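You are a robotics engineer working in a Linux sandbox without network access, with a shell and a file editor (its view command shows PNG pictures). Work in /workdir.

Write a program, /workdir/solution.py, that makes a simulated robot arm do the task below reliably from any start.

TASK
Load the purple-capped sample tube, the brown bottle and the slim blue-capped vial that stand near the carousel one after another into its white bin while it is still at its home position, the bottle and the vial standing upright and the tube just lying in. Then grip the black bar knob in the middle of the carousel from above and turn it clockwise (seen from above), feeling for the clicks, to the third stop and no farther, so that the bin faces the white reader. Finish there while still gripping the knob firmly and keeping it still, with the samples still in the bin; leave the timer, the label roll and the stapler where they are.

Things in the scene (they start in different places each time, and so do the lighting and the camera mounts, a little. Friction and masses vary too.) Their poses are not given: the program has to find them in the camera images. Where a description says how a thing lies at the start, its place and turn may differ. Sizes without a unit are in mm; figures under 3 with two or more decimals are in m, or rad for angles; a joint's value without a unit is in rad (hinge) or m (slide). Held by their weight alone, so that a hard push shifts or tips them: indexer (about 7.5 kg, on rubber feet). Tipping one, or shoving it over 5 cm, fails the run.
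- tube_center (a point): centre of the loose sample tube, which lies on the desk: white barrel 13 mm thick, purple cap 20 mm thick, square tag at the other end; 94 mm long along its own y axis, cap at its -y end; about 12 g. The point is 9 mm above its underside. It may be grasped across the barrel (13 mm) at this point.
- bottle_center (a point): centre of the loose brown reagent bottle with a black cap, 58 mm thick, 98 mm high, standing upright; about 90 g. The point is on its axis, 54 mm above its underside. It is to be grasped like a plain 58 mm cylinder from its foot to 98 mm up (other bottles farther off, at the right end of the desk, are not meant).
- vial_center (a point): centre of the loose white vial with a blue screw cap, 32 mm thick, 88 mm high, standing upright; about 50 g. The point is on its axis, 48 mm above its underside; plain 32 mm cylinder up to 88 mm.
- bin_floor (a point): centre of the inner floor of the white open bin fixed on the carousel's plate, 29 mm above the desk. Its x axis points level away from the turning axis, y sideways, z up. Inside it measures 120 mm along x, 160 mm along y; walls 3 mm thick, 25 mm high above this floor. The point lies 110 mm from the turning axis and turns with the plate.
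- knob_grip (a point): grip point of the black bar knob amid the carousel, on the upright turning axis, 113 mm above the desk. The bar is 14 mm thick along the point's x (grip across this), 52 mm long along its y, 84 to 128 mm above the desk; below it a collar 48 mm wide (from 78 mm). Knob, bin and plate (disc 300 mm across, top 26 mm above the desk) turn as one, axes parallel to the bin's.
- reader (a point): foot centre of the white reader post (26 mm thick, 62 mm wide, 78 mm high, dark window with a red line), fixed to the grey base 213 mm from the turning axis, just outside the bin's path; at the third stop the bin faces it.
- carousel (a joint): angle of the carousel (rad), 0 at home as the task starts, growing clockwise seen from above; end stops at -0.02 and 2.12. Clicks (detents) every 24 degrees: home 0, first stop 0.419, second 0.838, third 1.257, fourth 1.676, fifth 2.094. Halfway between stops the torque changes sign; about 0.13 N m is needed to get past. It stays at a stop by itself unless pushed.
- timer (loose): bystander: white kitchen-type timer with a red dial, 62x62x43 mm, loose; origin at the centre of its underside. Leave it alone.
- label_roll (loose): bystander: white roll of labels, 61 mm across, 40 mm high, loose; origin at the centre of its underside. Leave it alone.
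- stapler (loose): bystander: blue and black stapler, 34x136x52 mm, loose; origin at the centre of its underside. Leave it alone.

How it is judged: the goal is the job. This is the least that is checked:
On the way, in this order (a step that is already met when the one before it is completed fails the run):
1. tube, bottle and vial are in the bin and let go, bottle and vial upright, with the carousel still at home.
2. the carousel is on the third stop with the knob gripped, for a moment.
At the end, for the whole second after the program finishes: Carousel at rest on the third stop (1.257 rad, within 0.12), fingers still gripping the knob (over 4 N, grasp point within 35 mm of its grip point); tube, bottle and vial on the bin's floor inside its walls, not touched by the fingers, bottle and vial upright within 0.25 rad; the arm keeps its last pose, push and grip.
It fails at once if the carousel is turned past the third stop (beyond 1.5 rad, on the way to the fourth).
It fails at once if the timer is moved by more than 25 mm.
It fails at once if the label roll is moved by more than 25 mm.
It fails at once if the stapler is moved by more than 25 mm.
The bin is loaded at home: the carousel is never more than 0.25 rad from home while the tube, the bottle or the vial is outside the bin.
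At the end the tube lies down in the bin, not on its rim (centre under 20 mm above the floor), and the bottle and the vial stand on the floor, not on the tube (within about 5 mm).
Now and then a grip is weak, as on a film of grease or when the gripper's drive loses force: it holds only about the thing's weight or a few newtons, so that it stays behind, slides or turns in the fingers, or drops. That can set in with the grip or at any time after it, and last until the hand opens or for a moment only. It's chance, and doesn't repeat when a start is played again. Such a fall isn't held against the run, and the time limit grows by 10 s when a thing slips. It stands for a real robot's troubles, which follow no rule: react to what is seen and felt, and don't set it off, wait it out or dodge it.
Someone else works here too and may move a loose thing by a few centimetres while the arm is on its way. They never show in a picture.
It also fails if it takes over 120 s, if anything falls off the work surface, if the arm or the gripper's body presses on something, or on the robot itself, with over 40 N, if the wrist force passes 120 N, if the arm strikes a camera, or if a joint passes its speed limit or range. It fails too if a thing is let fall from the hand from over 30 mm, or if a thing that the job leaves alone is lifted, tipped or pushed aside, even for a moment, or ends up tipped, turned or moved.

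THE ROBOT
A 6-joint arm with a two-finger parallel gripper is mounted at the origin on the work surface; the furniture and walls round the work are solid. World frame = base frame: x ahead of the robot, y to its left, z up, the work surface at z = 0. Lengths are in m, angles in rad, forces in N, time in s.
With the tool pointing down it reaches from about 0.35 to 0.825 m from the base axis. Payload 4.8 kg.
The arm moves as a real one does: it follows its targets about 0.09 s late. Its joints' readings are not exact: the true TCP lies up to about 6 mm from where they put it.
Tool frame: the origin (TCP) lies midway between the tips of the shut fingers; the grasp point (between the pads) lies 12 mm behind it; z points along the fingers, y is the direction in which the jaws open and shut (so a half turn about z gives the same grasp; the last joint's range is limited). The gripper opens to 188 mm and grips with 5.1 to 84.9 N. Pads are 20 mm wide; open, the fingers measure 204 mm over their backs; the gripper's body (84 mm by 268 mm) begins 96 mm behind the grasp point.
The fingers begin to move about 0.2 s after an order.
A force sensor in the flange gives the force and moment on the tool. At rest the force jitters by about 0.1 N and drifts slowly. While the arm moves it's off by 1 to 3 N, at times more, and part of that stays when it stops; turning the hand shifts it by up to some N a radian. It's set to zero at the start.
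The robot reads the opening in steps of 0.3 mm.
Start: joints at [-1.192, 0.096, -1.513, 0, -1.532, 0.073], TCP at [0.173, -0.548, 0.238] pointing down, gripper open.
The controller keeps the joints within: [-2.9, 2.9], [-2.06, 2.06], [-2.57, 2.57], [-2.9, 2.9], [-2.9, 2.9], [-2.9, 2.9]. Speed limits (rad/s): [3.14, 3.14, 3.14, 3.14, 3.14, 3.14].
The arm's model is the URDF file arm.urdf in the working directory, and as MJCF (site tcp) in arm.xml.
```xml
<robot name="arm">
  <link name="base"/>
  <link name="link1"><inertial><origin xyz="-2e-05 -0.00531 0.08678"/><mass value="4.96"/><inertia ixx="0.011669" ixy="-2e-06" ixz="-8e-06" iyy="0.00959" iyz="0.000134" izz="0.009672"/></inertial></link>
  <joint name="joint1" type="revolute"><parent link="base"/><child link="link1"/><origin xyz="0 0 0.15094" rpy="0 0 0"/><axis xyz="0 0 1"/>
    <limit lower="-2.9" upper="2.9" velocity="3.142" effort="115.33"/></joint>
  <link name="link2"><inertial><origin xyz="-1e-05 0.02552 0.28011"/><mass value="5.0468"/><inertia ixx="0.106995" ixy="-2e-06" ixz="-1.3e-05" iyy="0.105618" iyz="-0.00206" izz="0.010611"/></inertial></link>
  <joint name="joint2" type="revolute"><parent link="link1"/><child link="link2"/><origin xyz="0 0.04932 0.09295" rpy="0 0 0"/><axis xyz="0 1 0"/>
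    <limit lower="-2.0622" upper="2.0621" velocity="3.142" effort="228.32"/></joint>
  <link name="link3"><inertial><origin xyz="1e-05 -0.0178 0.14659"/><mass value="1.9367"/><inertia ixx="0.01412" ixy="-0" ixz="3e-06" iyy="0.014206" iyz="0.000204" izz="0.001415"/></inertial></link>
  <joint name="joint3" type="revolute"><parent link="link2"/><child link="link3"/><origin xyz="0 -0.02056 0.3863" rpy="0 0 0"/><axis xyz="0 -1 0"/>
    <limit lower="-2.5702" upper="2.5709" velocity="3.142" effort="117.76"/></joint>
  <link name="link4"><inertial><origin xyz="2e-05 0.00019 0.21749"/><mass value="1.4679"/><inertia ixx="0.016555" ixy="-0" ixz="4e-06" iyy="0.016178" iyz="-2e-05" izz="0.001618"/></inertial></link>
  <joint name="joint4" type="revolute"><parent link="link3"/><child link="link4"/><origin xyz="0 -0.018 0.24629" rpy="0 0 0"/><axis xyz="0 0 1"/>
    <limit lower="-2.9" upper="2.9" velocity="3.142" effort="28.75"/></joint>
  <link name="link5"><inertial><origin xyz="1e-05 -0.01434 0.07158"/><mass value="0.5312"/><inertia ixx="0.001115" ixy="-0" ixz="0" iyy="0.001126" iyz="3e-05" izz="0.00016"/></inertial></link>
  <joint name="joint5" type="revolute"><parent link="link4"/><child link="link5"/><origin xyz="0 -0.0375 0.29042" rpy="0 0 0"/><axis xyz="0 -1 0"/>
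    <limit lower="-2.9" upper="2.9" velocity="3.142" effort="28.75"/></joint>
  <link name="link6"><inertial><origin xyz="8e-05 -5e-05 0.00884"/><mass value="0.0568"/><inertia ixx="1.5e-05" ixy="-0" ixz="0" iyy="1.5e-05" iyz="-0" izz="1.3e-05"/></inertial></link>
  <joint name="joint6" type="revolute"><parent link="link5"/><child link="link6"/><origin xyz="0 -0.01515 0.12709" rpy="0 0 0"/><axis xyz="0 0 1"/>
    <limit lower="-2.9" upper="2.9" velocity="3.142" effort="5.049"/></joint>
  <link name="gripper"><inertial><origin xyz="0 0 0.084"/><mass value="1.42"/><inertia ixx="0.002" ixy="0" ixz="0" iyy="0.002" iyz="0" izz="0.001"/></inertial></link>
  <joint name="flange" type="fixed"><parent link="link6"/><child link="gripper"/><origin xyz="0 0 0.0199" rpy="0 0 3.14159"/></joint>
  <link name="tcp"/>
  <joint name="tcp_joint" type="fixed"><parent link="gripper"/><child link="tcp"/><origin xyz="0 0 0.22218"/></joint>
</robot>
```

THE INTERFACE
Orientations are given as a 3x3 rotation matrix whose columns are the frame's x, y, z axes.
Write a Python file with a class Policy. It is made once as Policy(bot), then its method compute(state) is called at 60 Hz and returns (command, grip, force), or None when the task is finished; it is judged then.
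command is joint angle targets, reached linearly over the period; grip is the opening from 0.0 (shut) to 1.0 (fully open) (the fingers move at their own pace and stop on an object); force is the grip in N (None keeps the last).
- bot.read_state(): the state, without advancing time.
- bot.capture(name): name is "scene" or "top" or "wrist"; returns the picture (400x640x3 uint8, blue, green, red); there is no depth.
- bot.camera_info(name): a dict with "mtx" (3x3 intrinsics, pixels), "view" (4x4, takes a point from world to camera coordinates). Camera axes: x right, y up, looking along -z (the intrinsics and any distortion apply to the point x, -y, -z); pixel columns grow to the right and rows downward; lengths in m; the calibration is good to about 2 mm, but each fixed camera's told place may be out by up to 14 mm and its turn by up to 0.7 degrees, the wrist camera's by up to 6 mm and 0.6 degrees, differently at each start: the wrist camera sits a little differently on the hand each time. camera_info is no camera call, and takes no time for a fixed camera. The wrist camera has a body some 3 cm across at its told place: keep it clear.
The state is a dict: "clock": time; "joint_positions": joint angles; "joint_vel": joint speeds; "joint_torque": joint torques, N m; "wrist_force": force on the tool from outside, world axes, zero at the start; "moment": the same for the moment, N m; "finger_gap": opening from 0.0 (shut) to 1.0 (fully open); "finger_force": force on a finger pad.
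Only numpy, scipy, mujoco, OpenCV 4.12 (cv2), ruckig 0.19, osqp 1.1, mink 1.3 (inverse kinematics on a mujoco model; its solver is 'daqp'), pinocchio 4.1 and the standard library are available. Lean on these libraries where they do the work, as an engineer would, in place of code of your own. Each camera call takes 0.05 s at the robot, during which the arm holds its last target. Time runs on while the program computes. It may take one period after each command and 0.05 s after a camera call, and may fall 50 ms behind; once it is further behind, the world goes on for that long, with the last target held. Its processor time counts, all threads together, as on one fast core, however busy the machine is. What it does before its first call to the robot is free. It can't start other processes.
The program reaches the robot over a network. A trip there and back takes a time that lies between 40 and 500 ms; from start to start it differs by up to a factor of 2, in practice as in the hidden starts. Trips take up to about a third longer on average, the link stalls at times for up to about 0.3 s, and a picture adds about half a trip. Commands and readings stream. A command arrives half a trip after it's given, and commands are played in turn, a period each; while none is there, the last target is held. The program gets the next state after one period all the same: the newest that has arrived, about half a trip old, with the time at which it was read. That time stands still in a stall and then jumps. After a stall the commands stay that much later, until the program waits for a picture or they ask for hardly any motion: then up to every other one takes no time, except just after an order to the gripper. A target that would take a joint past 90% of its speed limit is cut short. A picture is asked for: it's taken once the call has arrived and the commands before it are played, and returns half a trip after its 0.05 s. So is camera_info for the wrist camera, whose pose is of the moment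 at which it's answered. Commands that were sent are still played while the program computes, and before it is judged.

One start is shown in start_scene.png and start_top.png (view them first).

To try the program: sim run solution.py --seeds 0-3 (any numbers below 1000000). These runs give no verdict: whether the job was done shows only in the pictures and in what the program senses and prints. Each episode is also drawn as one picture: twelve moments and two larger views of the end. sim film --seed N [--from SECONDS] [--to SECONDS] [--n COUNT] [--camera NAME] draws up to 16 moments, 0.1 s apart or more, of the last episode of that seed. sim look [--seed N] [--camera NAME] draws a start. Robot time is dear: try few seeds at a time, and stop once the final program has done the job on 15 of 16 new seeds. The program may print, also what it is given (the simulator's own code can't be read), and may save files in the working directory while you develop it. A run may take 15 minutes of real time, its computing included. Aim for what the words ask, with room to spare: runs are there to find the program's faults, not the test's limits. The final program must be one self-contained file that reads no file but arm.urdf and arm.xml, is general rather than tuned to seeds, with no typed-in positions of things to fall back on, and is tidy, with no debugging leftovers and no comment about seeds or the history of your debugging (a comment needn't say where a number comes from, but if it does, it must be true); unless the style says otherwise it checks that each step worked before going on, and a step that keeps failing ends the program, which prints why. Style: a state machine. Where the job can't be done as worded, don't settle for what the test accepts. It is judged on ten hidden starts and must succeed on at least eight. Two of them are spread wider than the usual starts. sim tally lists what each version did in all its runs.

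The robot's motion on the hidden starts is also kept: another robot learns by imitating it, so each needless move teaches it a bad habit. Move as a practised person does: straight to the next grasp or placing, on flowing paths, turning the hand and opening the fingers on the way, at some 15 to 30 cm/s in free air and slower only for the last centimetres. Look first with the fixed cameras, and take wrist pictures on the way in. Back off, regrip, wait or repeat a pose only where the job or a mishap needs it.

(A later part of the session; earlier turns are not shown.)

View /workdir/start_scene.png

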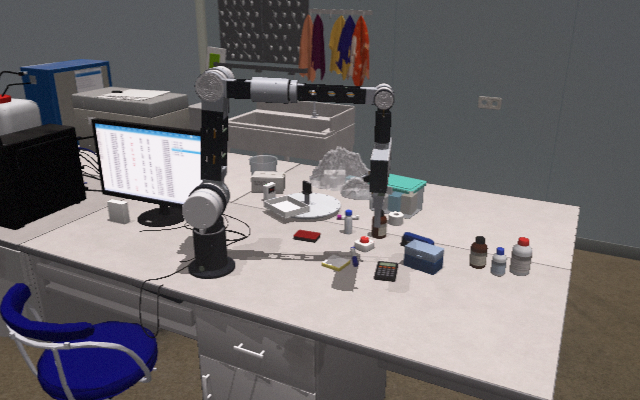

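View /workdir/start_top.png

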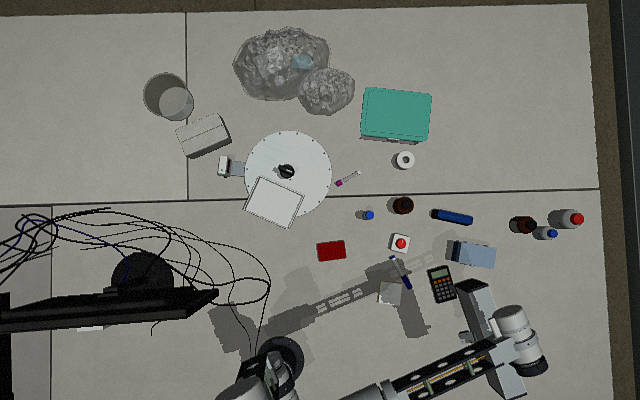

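```bash
cd /workdir; cat > dev/a.py <<'E'
import pickle,numpy as np,mujoco,cv2
np.set_printoptions(precision=2,suppress=True,linewidth=200)
D=pickle.load(open('data/ex0.pkl','rb'))
m=mujoco.MjModel.from_xml_path('arm.xml'); d=mujoco.MjData(m)
def fk(q):
    d.qpos[:]=q;mujoco.mj_kinematics(m,d);return d.site_xpos[0].copy()
for i,(st,q,g,p) in enumerate(D['log']):
    if i%12==0 or (p[2]<.008 and i%4==0): print(i,'%.2f'%st['clock'],p[:3]*1e3,(fk(st['joint_positions'])-p[:3])*1e3,(st['joint_positions']-q)*1e3,'F',st['wrist_force'],st['moment'],'g %.1f %.1f %.1f'%(g*188,st['finger_gap']*188,st['finger_force']))
for p in D['pics']: print(p['name'],p['cam'],p['st']['clock'],(fk(p['st']['joint_positions'])-p['p'][:3])*1e3,p['st']['joint_vel'])
P={p['name']:p['im'] for p in D['pics'] if p['cam']=='wrist'}
z=[cv2.resize(cv2.convertScaleAbs(P[n][y:y+200,220:420],alpha=a),None,fx=3,fy=3,interpolation=cv2.INTER_CUBIC) for n,y,a in [('tube_lo',140,2),('desk',0,2),('bottle',70,4),('vial',140,3),('bin',0,2),('knob',130,3)]]
cv2.imwrite('data/z.png',np.vstack([np.hstack(z[:3]),np.hstack(z[3:])]))
E
python3 dev/a.py
```

View /workdir/data/z.png

View /workdir/pics/film_3_0.png

```text
0 0.00 [ 174.91 -548.88  235.34] [-0. -0.  0.] [-3.03  1.77  2.35  4.71 -2.09 -3.22] F [0. 0. 0.] [-0. -0.  0.] g 36.0 188.1 0.0
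12 0.94 [ 177.98 -547.22  234.85] [-3.06 -1.73  0.57] [-9.08  3.37  5.14  4.7  -3.11 -4.1 ] F [-0.19 -0.59  0.07] [-0.01  0.01 -0.01] g 36.0 188.1 0.0
24 1.18 [ 193.94 -538.58  232.35] [-18.34 -10.91   3.09] [-39.66  10.86  17.78   4.32  -6.33  -6.15] F [-0.02 -0.36 -0.34] [ 0.01  0.   -0.01] g 36.0 188.1 0.0
36 1.33 [ 228.19 -520.04  226.98] [-51.07 -29.36   8.22] [-103.97   21.7    38.63    1.79  -15.32  -15.73] F [-0.85 -0.06  0.7 ] [-0.02  0.02  0.  ] g 36.0 167.6 0.0
48 1.57 [ 280.66 -491.64  218.74] [-82.81 -45.47  12.25] [-166.91   15.02   38.85    0.49  -24.62  -26.81] F [-1.87 -0.36 -0.06] [-0.02  0.09 -0.  ] g 36.0 111.8 0.0
60 1.77 [ 347.25 -455.59  208.29] [-109.66  -59.95   17.03] [-219.07  -16.78   14.04    0.49  -30.95  -34.08] F [-2.04  0.6  -0.04] [-0.04  0.1  -0.01] g 36.0 61.4 0.0
72 1.93 [ 421.2  -415.56  196.69] [-140.85  -76.84   22.22] [-271.78  -70.61  -34.69    0.57  -35.5   -34.41] F [-1.12 -0.19 -0.23] [-0.04  0.1  -0.  ] g 36.0 37.4 0.0
84 2.12 [ 494.47 -375.9   185.19] [-151.63  -81.17   25.6 ] [-271.71 -138.23 -105.96    0.56  -29.66  -17.87] F [-3.11 -0.13  0.19] [-0.04  0.1   0.01] g 36.0 36.1 0.0
96 2.35 [ 559.13 -340.9   175.04] [-135.66  -69.48   21.15] [-215.51 -171.3  -160.16    0.67  -15.72    7.43] F [-2.86 -0.26 -0.33] [-0.01  0.1   0.01] g 36.0 36.1 0.0
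108 2.52 [ 608.75 -314.03  167.26] [-121.41  -61.77   18.93] [-174.12 -184.08 -188.99    0.7     0.26   24.73] F [-4.53 -0.57 -0.04] [-0.    0.09  0.02] g 36.0 36.1 0.0
120 2.77 [ 639.83 -297.21  162.38] [-84.97 -40.33  13.5 ] [-106.93 -147.03 -161.57    0.69    7.52   27.63] F [-4.91  0.07 -1.27] [0.02 0.2  0.03] g 36.0 36.1 0.0
132 2.92 [ 653.1  -290.03  160.3 ] [-59.64 -29.75   9.42] [ -72.58 -111.41 -127.26   -0.39   14.6    27.16] F [-1.35  3.13 -1.42] [ 0.43 -0.08  0.01] g 36.0 36.1 0.0
144 3.17 [ 655. -289.  160.] [-15.56  -4.81   2.75] [-13.8  -36.87 -43.85  -0.68   9.28  10.38] F [-4.14  0.7  -0.75] [0.16 0.05 0.04] g 36.0 36.1 0.0
156 3.87 [ 655. -289.  160.] [0.15 0.33 0.08] [ 0.8  -0.16 -0.12 -0.56  0.06  0.13] F [-5.44 -1.04 -0.31] [-0.02  0.18  0.04] g 36.0 36.1 0.0
168 4.97 [ 655.  -289.   158.4] [0.22 0.49 1.6 ] [ 0.78 -0.47  2.36 -0.05 -2.83  0.01] F [-5.22 -0.84  0.09] [-0.03  0.19  0.04] g 36.0 36.1 0.0
180 5.21 [ 655.   -289.    138.58] [-0.02 -0.06 21.43] [ -0.06  -7.32  30.4   -0.05 -37.72   0.01] F [-5.28 -1.06 -0.16] [-0.04  0.17  0.03] g 36.0 36.1 0.0
192 5.38 [ 655.   -289.    102.68] [-0.02 -0.15 57.22] [ -0.16 -24.04  75.5   -0.07 -99.61   0.01] F [-4.71 -0.94  0.52] [-0.04  0.16  0.04] g 36.0 36.1 0.0
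204 5.61 [ 655.   -289.     75.47] [ 1.29 -0.66 68.99] [  -0.18  -35.11   83.28   -0.11 -115.1     0.  ] F [-4.82 -0.59  1.13] [-0.02  0.16  0.03] g 36.0 36.1 0.0
216 5.79 [ 655. -289.   70.] [ 0.21 -0.22 41.12] [ -0.16 -24.01  45.77  -0.05 -69.8    0.  ] F [-4.53 -1.75  0.51] [-0.02  0.15  0.03] g 36.0 36.1 0.0
228 5.99 [ 654.99 -289.     70.  ] [-0.33 -0.02  9.62] [ -0.18  -5.86  10.44  -0.02 -17.7    0.01] F [-4.39 -0.16 -0.8 ] [-0.02  0.17  0.03] g 0.0 36.1 0.0
240 6.67 [ 647.01 -285.33   68.12] [ 7.92 -3.79  1.86] [ -1.07  21.4   32.93  -0.06 -11.53  -0.9 ] F [-4.84 -0.98 -0.16] [-0.02  0.16  0.03] g 0.0 36.1 0.0
252 6.84 [ 618.38 -272.2    61.38] [ 36.48 -16.92   8.48] [ -4.54  95.81 145.69  -0.11 -49.84  -4.36] F [-4.88 -0.73  0.46] [-0.03  0.15  0.01] g 0.0 36.1 0.0
264 7.05 [ 585.57 -257.15   53.66] [ 58.16 -27.64   9.52] [ -9.   157.69 226.37   0.54 -74.46  -8.74] F [-3.82 -1.93  0.26] [-0.08  0.07  0.03] g 0.0 15.5 0.0
276 7.22 [ 570.58 -250.27   50.14] [ 54.87 -27.79   9.85] [-11.3  146.23 208.02   0.52 -65.88  -8.8 ] F [-5.01 -0.54  0.22] [-0.02  0.15  0.03] g 0.0 0.6 0.0
288 7.46 [ 570.   -250.     48.99] [ 14.38 -10.13   2.48] [ -7.59  46.57  63.47   0.56 -24.6   -3.77] F [-5.13 -0.09  0.12] [-0.02  0.16  0.02] g 0.0 0.3 0.0
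300 7.66 [ 570.   -250.     37.28] [-2.64 -1.82 10.97] [ -4.53  -5.78  14.81   0.57 -30.41  -1.05] F [-5.18 -0.59 -0.32] [-0.01  0.19  0.03] g 0.0 0.3 0.0
312 7.86 [ 570.   -250.     18.91] [-0.94 -0.65 29.01] [ -1.79 -28.67  22.66   0.53 -53.26  -0.35] F [-4.71 -1.13  0.33] [-0.02  0.15  0.03] g 0.0 0.3 0.0
324 8.00 [ 570.   -250.      9.39] [ 1.1  -0.61 34.13] [ -0.58 -36.68  23.09   0.45 -54.54  -0.19] F [-5.09 -0.95  1.55] [-0.03  0.16  0.03] g 0.0 0.3 0.0
336 8.26 [ 570. -250.    9.] [0.15 0.17 9.19] [  0.04 -10.74   5.23   0.54 -14.83  -0.07] F [-4.21 -1.07 -0.24] [-0.01  0.15  0.02] g 0.0 0.3 0.0
348 8.45 [ 570. -250.    9.] [-0.03  0.24  0.53] [ 0.06 -0.83  0.09  0.53 -0.96 -0.03] F [-4.98 -0.69  0.21] [-0.02  0.15  0.04] g 0.0 0.3 0.0
360 9.12 [ 570.   -250.      8.42] [0.13 0.17 0.61] [ 0.06 -0.66  0.46  0.5  -0.96 -0.  ] F [-4.89 -0.73  0.46] [-0.03  0.16  0.03] g 0.0 0.3 0.0
368 9.27 [ 570.   -250.      7.75] [0.13 0.18 1.27] [ 0.06 -1.39  0.88  0.5  -2.13 -0.01] F [-4.57 -0.9   0.34] [-0.04  0.15  0.03] g 0.0 0.3 0.0
372 9.33 [ 570.   -250.      7.42] [0.12 0.18 1.59] [ 0.06 -1.75  1.1   0.5  -2.72 -0.01] F [-4.87 -0.81  0.22] [-0.03  0.16  0.03] g 0.0 0.3 0.0
376 9.40 [ 570.   -250.      7.08] [0.09 0.19 1.82] [ 0.06 -1.94  1.32  0.5  -3.29 -0.01] F [-4.69 -1.11  0.15] [-0.03  0.16  0.04] g 0.0 0.3 0.0
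380 9.45 [ 570.   -250.      6.75] [0.09 0.19 2.01] [ 0.06 -2.1   1.5   0.5  -3.68 -0.01] F [-5.08 -0.94  0.01] [-0.02  0.19  0.02] g 0.0 0.3 0.0
384 9.53 [ 570.   -250.      6.42] [0.17 0.16 1.91] [ 0.07 -2.1   1.28  0.51 -3.13 -0.01] F [-4.57 -1.08 -0.09] [-0.03  0.15  0.02] g 0.0 0.3 0.0
388 9.60 [ 570.   -250.      6.08] [0.01 0.21 1.75] [ 0.06 -2.02  1.06  0.51 -3.16 -0.01] F [-4.83 -1.2   0.36] [-0.03  0.15  0.03] g 0.0 0.3 0.0
392 9.67 [ 570.   -250.      5.75] [0.   0.22 1.79] [ 0.06 -2.08  1.09  0.5  -3.27 -0.  ] F [-5.39 -1.44  0.18] [-0.04  0.17  0.03] g 0.0 0.3 0.0
396 9.73 [ 570.   -250.      5.42] [0.05 0.21 1.89] [ 0.07 -2.16  1.18  0.5  -3.35 -0.01] F [-4.96 -1.13  0.05] [-0.04  0.16  0.02] g 0.0 0.3 0.0
400 9.80 [ 570.   -250.      5.08] [0.05 0.2  1.92] [ 0.06 -2.19  1.2   0.5  -3.39 -0.01] F [-4.88 -1.04  0.06] [-0.04  0.15  0.01] g 0.0 0.3 0.0
404 9.87 [ 570.   -250.      4.75] [0.05 0.2  1.92] [ 0.07 -2.19  1.21  0.5  -3.41 -0.01] F [-4.98 -1.23 -0.  ] [-0.04  0.15  0.03] g 0.0 0.3 0.0
408 9.92 [ 570.   -250.      4.42] [0.05 0.2  2.01] [ 0.06 -2.28  1.27  0.5  -3.56 -0.01] F [-4.93 -1.14  0.44] [-0.03  0.15  0.02] g 0.0 0.3 0.0
412 9.98 [ 570.   -250.      4.08] [0.05 0.2  2.01] [ 0.06 -2.29  1.27  0.5  -3.57 -0.01] F [-4.98 -1.17  0.29] [-0.03  0.15  0.02] g 0.0 0.3 0.0
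416 10.04 [ 570.   -250.      3.75] [0.02 0.07 2.07] [ 0.07 -2.33  1.3   0.07 -3.65 -0.01] F [-5.28 -1.02  0.4 ] [-0.02  0.16  0.04] g 0.0 0.3 0.0
420 10.13 [ 570.   -250.      3.42] [0.01 0.   1.97] [ 0.09 -2.2   1.23 -0.14 -3.43 -0.01] F [-4.52 -0.98  0.18] [-0.01  0.15  0.03] g 0.0 0.3 0.0
424 10.20 [ 570.   -250.      3.08] [-0.01 -0.02  1.97] [ 0.05 -2.21  1.23 -0.16 -3.44 -0.01] F [-4.93 -1.14  0.26] [-0.03  0.17  0.04] g 0.0 0.3 0.0
428 10.27 [ 570.   -250.      2.75] [-0.02 -0.    2.02] [ 0.06 -2.27  1.24 -0.15 -3.57 -0.01] F [-4.88 -0.81  0.01] [-0.03  0.15  0.02] g 0.0 0.3 0.0
432 10.32 [ 570.   -250.      2.42] [ 0.01 -0.02  2.17] [ 0.05 -2.43  1.36 -0.16 -3.76 -0.01] F [-4.89 -1.4   0.26] [-0.03  0.15  0.04] g 0.0 0.3 0.0
436 10.38 [ 570.   -250.      2.08] [ 0.01 -0.02  2.19] [ 0.06 -2.46  1.36 -0.16 -3.79 -0.  ] F [-5.08 -1.05  0.31] [-0.02  0.15  0.03] g 0.0 0.3 0.0
440 10.43 [ 570.   -250.      1.75] [ 0.   -0.02  2.27] [ 0.06 -2.55  1.4  -0.16 -3.94 -0.01] F [-4.71 -1.19  0.12] [-0.04  0.15  0.02] g 0.0 0.3 0.0
444 10.48 [ 570.   -250.      1.42] [ 0.   -0.01  2.35] [ 0.07 -2.64  1.45 -0.15 -4.09 -0.01] F [-4.57 -0.77  0.25] [-0.03  0.15  0.04] g 0.0 0.3 0.0
448 10.60 [ 570.   -250.      1.08] [ 0.   -0.01  2.1 ] [ 0.06 -2.37  1.29 -0.16 -3.65 -0.01] F [-4.47 -0.82  0.66] [-0.02  0.16  0.03] g 0.0 0.3 0.0
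452 10.66 [ 570.   -250.      0.75] [ 0.   -0.01  2.14] [ 0.07 -2.41  1.31 -0.15 -3.73 -0.01] F [-4.36 -1.26  0.36] [-0.03  0.15  0.03] g 0.0 0.3 0.0
456 10.71 [ 570.   -250.      0.42] [-0.   -0.02  2.22] [ 0.06 -2.51  1.36 -0.16 -3.88 -0.01] F [-4.85 -1.04  0.22] [-0.03  0.15  0.03] g 0.0 0.3 0.0
460 10.78 [ 570.   -250.      0.08] [ 0.01 -0.01  2.18] [ 0.07 -2.46  1.33 -0.15 -3.8  -0.01] F [-5.05 -1.18  0.46] [-0.03  0.15  0.03] g 0.0 0.3 0.0
464 10.85 [ 570.   -250.     -0.25] [ 0.   -0.02  2.19] [ 0.06 -2.47  1.33 -0.16 -3.8  -0.01] F [-5.02 -0.88  0.28] [-0.02  0.16  0.03] g 0.0 0.3 0.0
468 10.93 [ 570.   -250.     -0.58] [ 0.   -0.01  2.14] [ 0.06 -2.43  1.3  -0.15 -3.73 -0.01] F [-5.02 -0.86  0.05] [-0.01  0.15  0.03] g 0.0 0.3 0.0
472 10.99 [ 570.   -250.     -0.92] [ 0.01 -0.01  2.14] [ 0.07 -2.43  1.3  -0.15 -3.72 -0.01] F [-5.02 -0.59 -0.02] [-0.02  0.15  0.02] g 0.0 0.3 0.0
476 11.06 [ 570.   -250.     -1.25] [ 0.   -0.02  2.14] [ 0.06 -2.43  1.29 -0.16 -3.72 -0.01] F [-4.65 -1.28  0.12] [-0.03  0.16  0.02] g 0.0 0.3 0.0
480 11.14 [ 570.   -250.     -1.58] [ 0.   -0.02  2.06] [ 0.06 -2.34  1.24 -0.15 -3.58 -0.01] F [-5.43 -1.21  0.29] [-0.02  0.16  0.02] g 0.0 0.3 0.0
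484 11.21 [ 570.   -250.     -1.92] [ 0.   -0.01  2.06] [ 0.07 -2.34  1.24 -0.15 -3.58 -0.01] F [-5.04 -0.81 -0.16] [-0.02  0.16  0.02] g 0.0 0.3 0.0
488 11.28 [ 570.   -250.     -2.25] [ 0.   -0.02  2.06] [ 0.06 -2.34  1.23 -0.16 -3.57 -0.01] F [-5.55 -1.03 -0.08] [-0.02  0.16  0.03] g 0.0 0.3 0.0
492 11.33 [ 570.   -250.     -2.58] [ 0.01 -0.01  2.1 ] [ 0.07 -2.39  1.26 -0.15 -3.65 -0.01] F [-5.3  -1.05 -0.09] [-0.03  0.16  0.04] g 0.0 0.3 0.0
496 11.38 [ 570.   -250.     -2.92] [ 0.   -0.01  2.22] [ 0.06 -2.54  1.33 -0.16 -3.87 -0.01] F [-5.25 -1.36 -0.2 ] [-0.03  0.17  0.02] g 0.0 0.3 0.0
500 11.44 [ 570.   -250.     -3.25] [ 0.01 -0.01  2.23] [ 0.07 -2.54  1.33 -0.15 -3.86 -0.01] F [-5.08 -1.12 -0.22] [-0.02  0.17  0.04] g 0.0 0.3 0.0
504 11.53 [ 570.   -250.     -3.58] [ 0.   -0.02  2.14] [ 0.06 -2.45  1.27 -0.16 -3.72 -0.01] F [-5.06 -1.04  0.  ] [-0.02  0.16  0.03] g 0.0 0.3 0.0
508 11.59 [ 570.   -250.     -3.92] [ 0.   -0.02  2.14] [ 0.06 -2.46  1.26 -0.16 -3.72 -0.01] F [-4.98 -0.72  0.47] [-0.01  0.16  0.03] g 0.0 0.3 0.0
512 11.66 [ 570.   -250.     -4.25] [ 0.   -0.01  2.14] [ 0.07 -2.45  1.27 -0.15 -3.72 -0.01] F [-4.95 -1.01  0.45] [-0.02  0.16  0.04] g 0.0 0.3 0.0
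516 11.73 [ 570.   -250.     -4.58] [ 0.   -0.02  2.1 ] [ 0.06 -2.41  1.24 -0.16 -3.65 -0.01] F [-4.51 -0.98  0.13] [-0.03  0.16  0.03] g 0.0 0.3 0.0
520 11.80 [ 570.   -250.     -4.92] [ 0.   -0.02  2.1 ] [ 0.06 -2.41  1.23 -0.16 -3.65 -0.01] F [-4.49 -0.81  0.33] [-0.02  0.15  0.02] g 0.0 0.3 0.0
524 11.87 [ 570.   -250.     -5.25] [ 0.   -0.01  2.1 ] [ 0.07 -2.42  1.23 -0.16 -3.65 -0.01] F [-5.12 -1.18  0.21] [-0.03  0.15  0.03] g 0.0 0.3 0.0
528 11.93 [ 570.   -250.     -5.58] [ 0.   -0.02  2.1 ] [ 0.06 -2.42  1.23 -0.16 -3.65 -0.01] F [-4.37 -1.    0.16] [-0.03  0.14  0.04] g 0.0 0.3 0.0
532 12.00 [ 570.   -250.     -5.92] [ 0.   -0.02  2.1 ] [ 0.06 -2.42  1.23 -0.16 -3.65 -0.01] F [-4.62 -0.99  0.1 ] [-0.02  0.15  0.04] g 0.0 0.3 0.0
536 12.06 [ 570.   -250.     -6.25] [ 0.   -0.02  2.14] [ 0.06 -2.47  1.24 -0.16 -3.72 -0.01] F [-4.47 -0.82  0.01] [-0.02  0.15  0.03] g 0.0 0.3 0.0
540 12.12 [ 570.   -250.     -6.58] [ 0.   -0.01  2.18] [ 0.06 -2.53  1.26 -0.15 -3.79 -0.01] F [-4.44 -0.91  0.02] [-0.05  0.15  0.03] g 0.0 0.3 0.0
544 12.18 [ 570.   -250.     -6.92] [ 0.   -0.01  2.18] [ 0.06 -2.53  1.26 -0.16 -3.79 -0.01] F [-4.76 -0.82  0.08] [-0.02  0.15  0.02] g 0.0 0.3 0.0
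548 12.27 [ 570.   -250.     -7.25] [ 0.   -0.02  2.1 ] [ 0.06 -2.44  1.21 -0.16 -3.65 -0.01] F [-5.13 -1.25  0.07] [-0.02  0.16  0.04] g 0.0 0.3 0.0
552 12.33 [ 570.   -250.     -7.58] [ 0.   -0.02  2.1 ] [ 0.06 -2.44  1.21 -0.16 -3.64 -0.01] F [-4.71 -0.53  0.54] [-0.02  0.16  0.02] g 0.0 0.3 0.0
556 12.39 [ 570.   -250.     -7.92] [ 0.   -0.02  2.14] [ 0.06 -2.49  1.23 -0.16 -3.71 -0.01] F [-4.88 -0.75  0.3 ] [-0.03  0.17  0.03] g 0.0 0.3 0.0
560 12.46 [ 570.   -250.     -8.25] [ 0.   -0.02  2.14] [ 0.06 -2.49  1.22 -0.16 -3.72 -0.01] F [-5.24 -0.68  0.06] [-0.02  0.16  0.02] g 0.0 0.3 0.0
564 12.53 [ 570.   -250.     -8.58] [ 0.05 -0.04  2.32] [ 0.08 -2.65  1.4  -0.19 -3.96  0.  ] F [-4.59 -0.82  0.59] [-0.03  0.17  0.03] g 0.0 0.3 0.1
568 12.57 [ 570.   -250.     -8.92] [ 0.05 -0.03  2.63] [ 0.08 -2.92  1.67 -0.2  -4.63 -0.01] F [-4.81 -0.24  3.21] [0.05 0.15 0.03] g 0.0 0.3 1.9
572 12.58 [ 570.   -250.     -9.25] [ 0.05 -0.03  2.97] [ 0.09 -3.29  1.92 -0.21 -5.29 -0.  ] F [-4.56 -0.68  1.86] [0.03 0.19 0.04] g 0.0 0.3 0.5
576 12.65 [ 570.   -250.     -9.25] [ 0.05 -0.04  2.94] [ 0.1  -3.17  2.01 -0.24 -5.36  0.02] F [-5.37 -0.02  5.59] [0.13 0.33 0.03] g 0.0 0.3 2.8
580 12.73 [ 570.   -250.     -9.25] [ 0.04 -0.03  2.92] [ 0.12 -3.01  2.17 -0.28 -5.53  0.03] F [-6.37  0.32  6.76] [0.21 0.51 0.02] g 0.0 0.3 3.2
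584 12.87 [ 570.   -250.     -9.25] [ 0.05 -0.03  2.9 ] [ 0.18 -2.84  2.34 -0.38 -5.69  0.06] F [-7.28  0.67 10.55] [0.33 0.76 0.03] g 0.0 0.3 5.2
588 12.91 [ 570.   -250.     -9.25] [ 0.05 -0.03  2.9 ] [ 0.19 -2.78  2.4  -0.4  -5.76  0.07] F [-7.45  0.73 11.3 ] [0.36 0.81 0.02] g 0.0 0.3 5.6
592 12.97 [ 570.   -250.     -9.25] [ 0.05 -0.03  2.88] [ 0.22 -2.68  2.49 -0.45 -5.85  0.11] F [-7.74  1.14 12.61] [0.39 0.9  0.03] g 0.0 0.3 6.2
596 13.05 [ 570.   -250.     -9.25] [ 0.05 -0.03  2.87] [ 0.24 -2.6   2.57 -0.49 -5.92  0.14] F [-8.54  1.34 14.64] [0.48 1.09 0.02] g 0.0 0.3 7.2
600 13.12 [ 570.   -250.     -9.25] [ 0.05 -0.03  2.87] [ 0.25 -2.59  2.58 -0.5  -5.93  0.16] F [-8.43  1.29 14.65] [0.49 1.1  0.03] g 0.0 0.3 7.2
604 13.18 [ 570.   -250.     -9.25] [ 0.05 -0.03  2.87] [ 0.24 -2.59  2.58 -0.5  -5.93  0.16] F [-8.59  1.51 14.65] [0.48 1.11 0.02] g 0.0 0.3 7.2
608 13.25 [ 570.   -250.     -9.25] [ 0.05 -0.03  2.87] [ 0.25 -2.59  2.58 -0.5  -5.94  0.16] F [-8.57  1.33 14.93] [0.49 1.11 0.03] g 0.0 0.3 7.2
612 13.32 [ 570.   -250.     -8.82] [ 0.05 -0.03  2.44] [ 0.24 -2.09  2.34 -0.5  -5.2   0.16] F [-8.3   1.09 14.7 ] [0.49 1.1  0.03] g 85.0 0.3 7.2
616 13.41 [ 570.   -250.     -6.19] [ 0.06 -0.03 -0.19] [ 0.25  0.99  0.84 -0.5  -0.61  0.16] F [-8.65  1.05 14.63] [0.49 1.11 0.02] g 85.0 0.3 7.2
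620 13.47 [ 570.   -250.     -0.03] [ 0.05 -0.03 -6.35] [ 0.25  8.09 -2.81 -0.5  10.14  0.16] F [-8.5   1.59 14.5 ] [0.49 1.1  0.03] g 85.0 0.3 7.2
624 13.53 [ 570.   -250.     10.16] [  0.05  -0.03 -16.54] [ 0.25 19.47 -9.23 -0.5  27.95  0.16] F [-8.41  1.41 14.6 ] [0.48 1.1  0.02] g 85.0 0.3 7.2
636 13.71 [ 570.   -250.     60.45] [  0.05  -0.03 -66.83] [  0.25  69.27 -48.26  -0.5  116.77   0.16] F [-8.42  1.22 14.87] [0.47 1.09 0.04] g 85.0 0.3 7.2
648 13.93 [ 570.   -250.    116.58] [  -6.69   -0.2  -103.84] [ -4.1   88.31 -96.8    0.18 170.14   0.27] F [-6.16 -0.45 -1.67] [0.02 0.2  0.03] g 85.0 38.3 0.0
660 14.13 [ 570.   -250.    146.94] [ -1.52  -0.52 -79.78] [ -1.64  54.51 -88.61   0.03 139.15   0.28] F [-4.96 -0.79 -0.01] [-0.02  0.15  0.03] g 85.0 81.4 0.0
672 14.33 [ 569.72 -250.16  149.98] [  1.04   0.68 -31.1 ] [  1.6   19.15 -36.61  -0.01  55.45   0.38] F [-4.93 -0.74  1.59] [-0.01  0.18  0.03] g 85.0 84.9 0.0
684 14.47 [ 556.99 -257.56  149.04] [13.39  8.22 -9.5 ] [20.03 28.64 15.53  0.01 11.74  5.72] F [-4.86 -0.9   0.7 ] [-0.01  0.18  0.02] g 85.0 84.9 0.0
696 14.72 [ 521.02 -278.45  146.4 ] [48.83 28.9   2.83] [ 74.17  77.34  94.29   0.51 -15.84  23.7 ] F [-4.1   0.34 -0.83] [0.14 0.08 0.03] g 85.0 84.9 0.0
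708 14.88 [ 475.75 -304.75  143.07] [86.86 50.09  7.64] [138.28 127.84 157.91   0.11 -27.92  49.14] F [-3.92 -1.35 -0.26] [-0.03  0.07  0.02] g 85.0 84.9 0.0
720 15.12 [ 443.2  -323.66  140.68] [80.57 46.95  6.78] [139.01 107.2  129.25   0.15 -21.85  55.69] F [-3.98 -0.03  0.04] [0.02 0.1  0.02] g 85.0 84.9 0.0
732 15.32 [ 434.04 -328.98  140.  ] [42.81 24.7   4.35] [ 77.71  51.09  62.32   0.04 -10.96  34.06] F [-5.16 -0.23 -0.79] [-0.01  0.17  0.02] g 85.0 84.9 0.0
744 15.53 [ 434. -329.  140.] [4.8  3.9  1.73] [ 10.97   9.51  13.17  -0.26 -10.73   9.39] F [-3.51  2.42 -1.11] [0.33 0.03 0.01] g 85.0 84.9 0.0
756 16.68 [ 436.64 -332.21  139.06] [-2.7   3.12  1.01] [  2.26 -11.03  -9.59  -0.21  -1.38   2.34] F [-4.05 -0.25 -0.02] [-0.    0.13  0.01] g 60.0 84.9 0.0
768 16.85 [ 452.5  -351.46  133.39] [-18.51  22.42   6.67] [ 15.62 -76.42 -68.75  -0.21  -7.58  15.57] F [-4.25  0.   -0.09] [-0.01  0.13  0.02] g 60.0 84.9 0.0
780 17.02 [ 475.01 -378.8   125.35] [-39.05  48.72  13.57] [  32.61 -161.78 -152.4     0.31  -10.     30.05] F [-4.38 -0.33  0.54] [-0.    0.12  0.02] g 60.0 78.2 0.0
792 17.27 [ 488.56 -395.25  120.51] [-30.56  46.2   12.04] [  34.52 -139.92 -137.93    0.93   -2.14   24.15] F [-4.4  -0.56  0.33] [-0.03  0.18  0.02] g 60.0 60.2 0.0
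804 17.48 [ 490. -397.  120.] [-9.43 20.44  4.19] [ 17.9  -55.5  -57.7    1.     4.65   8.98] F [-3.79  0.35 -0.97] [-0.02  0.15  0.02] g 60.0 59.9 0.0
816 18.10 [ 490.   -396.91  120.01] [-0.32 -0.95  0.03] [-2.09 -0.19 -0.07  0.99  1.07 -0.14] F [-3.72 -0.59 -0.01] [-0.03  0.13  0.03] g 13.0 59.9 0.0
828 18.29 [ 489.72 -391.85  120.41] [-0.18 -5.87 -0.44] [-8.41  8.84  9.89  1.02 -0.58 -6.59] F [-3.69 -0.31 -0.1 ] [-0.01  0.13  0.02] g 13.0 59.9 0.0
840 18.46 [ 488.7  -372.86  121.93] [  0.79 -24.82  -1.97] [-32.85  41.34  45.57   1.03  -3.99 -31.43] F [-3.93 -0.49 -0.08] [-0.01  0.13  0.03] g 13.0 59.9 0.0
852 18.71 [ 486.71 -335.94  124.87] [  3.36 -58.01  -5.49] [-77.25  99.02 105.2    0.12  -7.65 -76.9 ] F [-4.48 -1.43 -0.28] [-0.12  0.16  0.03] g 13.0 26.0 0.0
864 18.86 [ 483.79 -281.76  129.2 ] [  4.8  -99.58  -8.66] [-142.55  160.04  164.32   -0.1    -7.7  -143.62] F [-4.32 -0.46 -0.03] [-0.06  0.16  0.01] g 13.0 13.6 0.0
876 19.08 [ 480.16 -214.41  134.58] [   6.93 -130.78  -10.38] [-206.02  188.92  183.12   -0.11    4.68 -208.47] F [-4.66 -1.37 -0.73] [-0.09  0.12  0.02] g 13.0 13.0 0.0
888 19.30 [ 476.16 -140.24  140.5 ] [   8.23 -149.52  -11.49] [-262.81  183.61  163.98   -0.09   19.36 -265.7 ] F [-5.25 -1.44 -0.01] [-0.07  0.15  0.01] g 13.0 13.0 0.0
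900 19.44 [472.2  -66.7  146.37] [  10.97 -178.04  -13.51] [-339.02  175.    143.73   -0.07   34.61 -341.89] F [-3.99 -0.99 -0.73] [-0.08  0.1   0.01] g 13.0 13.0 0.0
912 19.70 [468.67  -1.15 151.6 ] [   9.68 -149.6   -10.93] [-308.72   90.09   62.      0.01   32.33 -311.28] F [-3.99 -1.11 -1.1 ] [-0.03  0.14  0.02] g 13.0 13.0 0.0
924 19.89 [465.89  50.36 155.72] [   8.64 -129.84   -9.25] [-276.01   34.26   13.16    0.04   25.77 -278.86] F [-4.94 -1.19 -0.18] [-0.01  0.12  0.02] g 13.0 13.0 0.0
936 20.10 [464.07  84.22 158.42] [  6.61 -89.79  -6.34] [-191.93   -4.25  -15.72    0.97   16.58 -202.19] F [-3.74  1.79 -0.45] [0.33 0.12 0.03] g 13.0 13.0 0.0
948 20.27 [463.19 100.48 159.72] [  3.37 -60.84  -5.25] [-127.85  -15.44  -23.67    0.09   10.88 -136.78] F [-3.98 -1.06  0.28] [0.01 0.12 0.02] g 13.0 13.0 0.0
960 20.48 [463.   103.99 160.  ] [ -0.71 -23.99  -2.15] [-48.67 -16.46 -18.7    0.14   5.28 -56.99] F [-4.38 -0.14  0.54] [0.03 0.14 0.02] g 13.0 13.0 0.0
972 20.70 [463. 104. 160.] [-0.94 -3.21 -0.04] [ -5.98  -6.57  -5.94   0.13   1.63 -10.64] F [-3.91 -0.1  -0.38] [0.02 0.12 0.02] g 13.0 13.0 0.0
984 22.15 [464.  103.3 160. ] [-1.08  1.04 -0.  ] [ 2.77 -2.22 -2.    0.02 -0.22 20.34] F [-4.68 -0.33 -0.12] [-0.01  0.13  0.03] g 45.0 13.0 0.0
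996 22.44 [471.5   98.04 160.  ] [-8.58  6.3  -0.  ] [ 17.96 -18.96 -17.11   0.02  -1.84 170.88] F [-4.16 -0.43 -0.11] [-0.02  0.13  0.02] g 45.0 13.0 0.0
1008 22.63 [487.34  86.93 160.  ] [-24.37  17.13   0.02] [ 48.22 -54.57 -49.92   0.04  -4.93 483.17] F [-4.63 -0.68 -0.27] [-0.02  0.15  0.01] g 45.0 13.0 0.0
1020 22.83 [508.31  72.23 160.  ] [-41.49  28.64   0.03] [ 77.73 -93.47 -87.46   0.09  -7.59 814.32] F [-4.61  0.15 -0.09] [0.01 0.17 0.02] g 45.0 39.3 0.0
1032 22.98 [528.78  57.88 160.  ] [-54.74  37.31   0.03] [  96.98 -124.04 -119.1     0.09   -8.39 1060.76] F [-6.67 -0.48 -0.44] [-0.01  0.19  0.03] g 45.0 44.7 0.0
1044 23.23 [543.35  47.66 160.  ] [-46.15  30.83  -0.03] [  75.49 -104.7  -104.05    0.04   -5.67  876.27] F [-7.45 -2.6   0.16] [-0.09  0.23  0.06] g 45.0 45.0 0.0
1056 23.43 [549.47  43.37 160.  ] [-31.83  20.78  -0.14] [ 48.85 -71.57 -73.     0.    -3.69 586.62] F [-7.55 -5.06  0.4 ] [-0.17  0.24  0.09] g 45.0 45.0 0.0
1068 23.63 [550.  43. 160.] [-13.31   8.09  -0.26] [ 18.67 -28.86 -30.31   0.    -2.11 233.61] F [-6.78 -7.2  -0.05] [-0.25  0.22  0.11] g 45.0 45.0 0.0
start top 0.2667 [ 0.   -0.05  0.07] [ 0. -0.  0. -0.  0. -0.]
start wrist 0.75 [ 0.01 -0.06  0.09] [ 0.  0.  0. -0. -0. -0.]
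tube_hi_now wrist 3.6833 [0.02 0.1  0.18] [ 0.  0.  0.  0. -0. -0.]
tube_hi wrist 4.3917 [ 0.22  0.49 -0.  ] [-0.  0.  0. -0. -0. -0.]
tube_hi scene 4.9167 [0.22 0.49 0.  ] [-0.  0.  0.  0.  0. -0.]
tube_lo wrist 6.4583 [ 0.18 -0.22  0.28] [-0. -0.  0. -0.  0.  0.]
desk wrist 9.0417 [0.13 0.17 0.03] [ 0. -0.  0. -0. -0. -0.]
bottle wrist 16.0417 [-0.92 -1.    0.17] [ 0. -0. -0.  0.  0.  0.]
bottle scene 16.5083 [-0.23 -0.29  0.07] [ 0.  0.  0. -0.  0.  0.]
vial wrist 18.0417 [-0.2  -0.85  0.05] [ 0.    0.    0.   -0.   -0.01  0.  ]
bin wrist 21.225 [-0.13  0.33 -0.05] [-0.  0.  0.  0. -0. -0.]
bin top 21.6167 [-0.08  0.33 -0.01] [-0.  0.  0. -0. -0.  0.]
bin scene 22.0833 [-0.08  0.34 -0.01] [ 0. -0. -0. -0. -0. -0.]
knob wrist 24.375 [-0.08 -1.72 -0.16] [0.02 0.   0.   0.   0.   0.01]
knob top 24.8833 [-0.02 -0.09 -0.15] [ 0.  0. -0.  0.  0.  0.]
knob scene 25.3083 [-0.   -0.07 -0.15] [-0.  0. -0. -0. -0. -0.]
```

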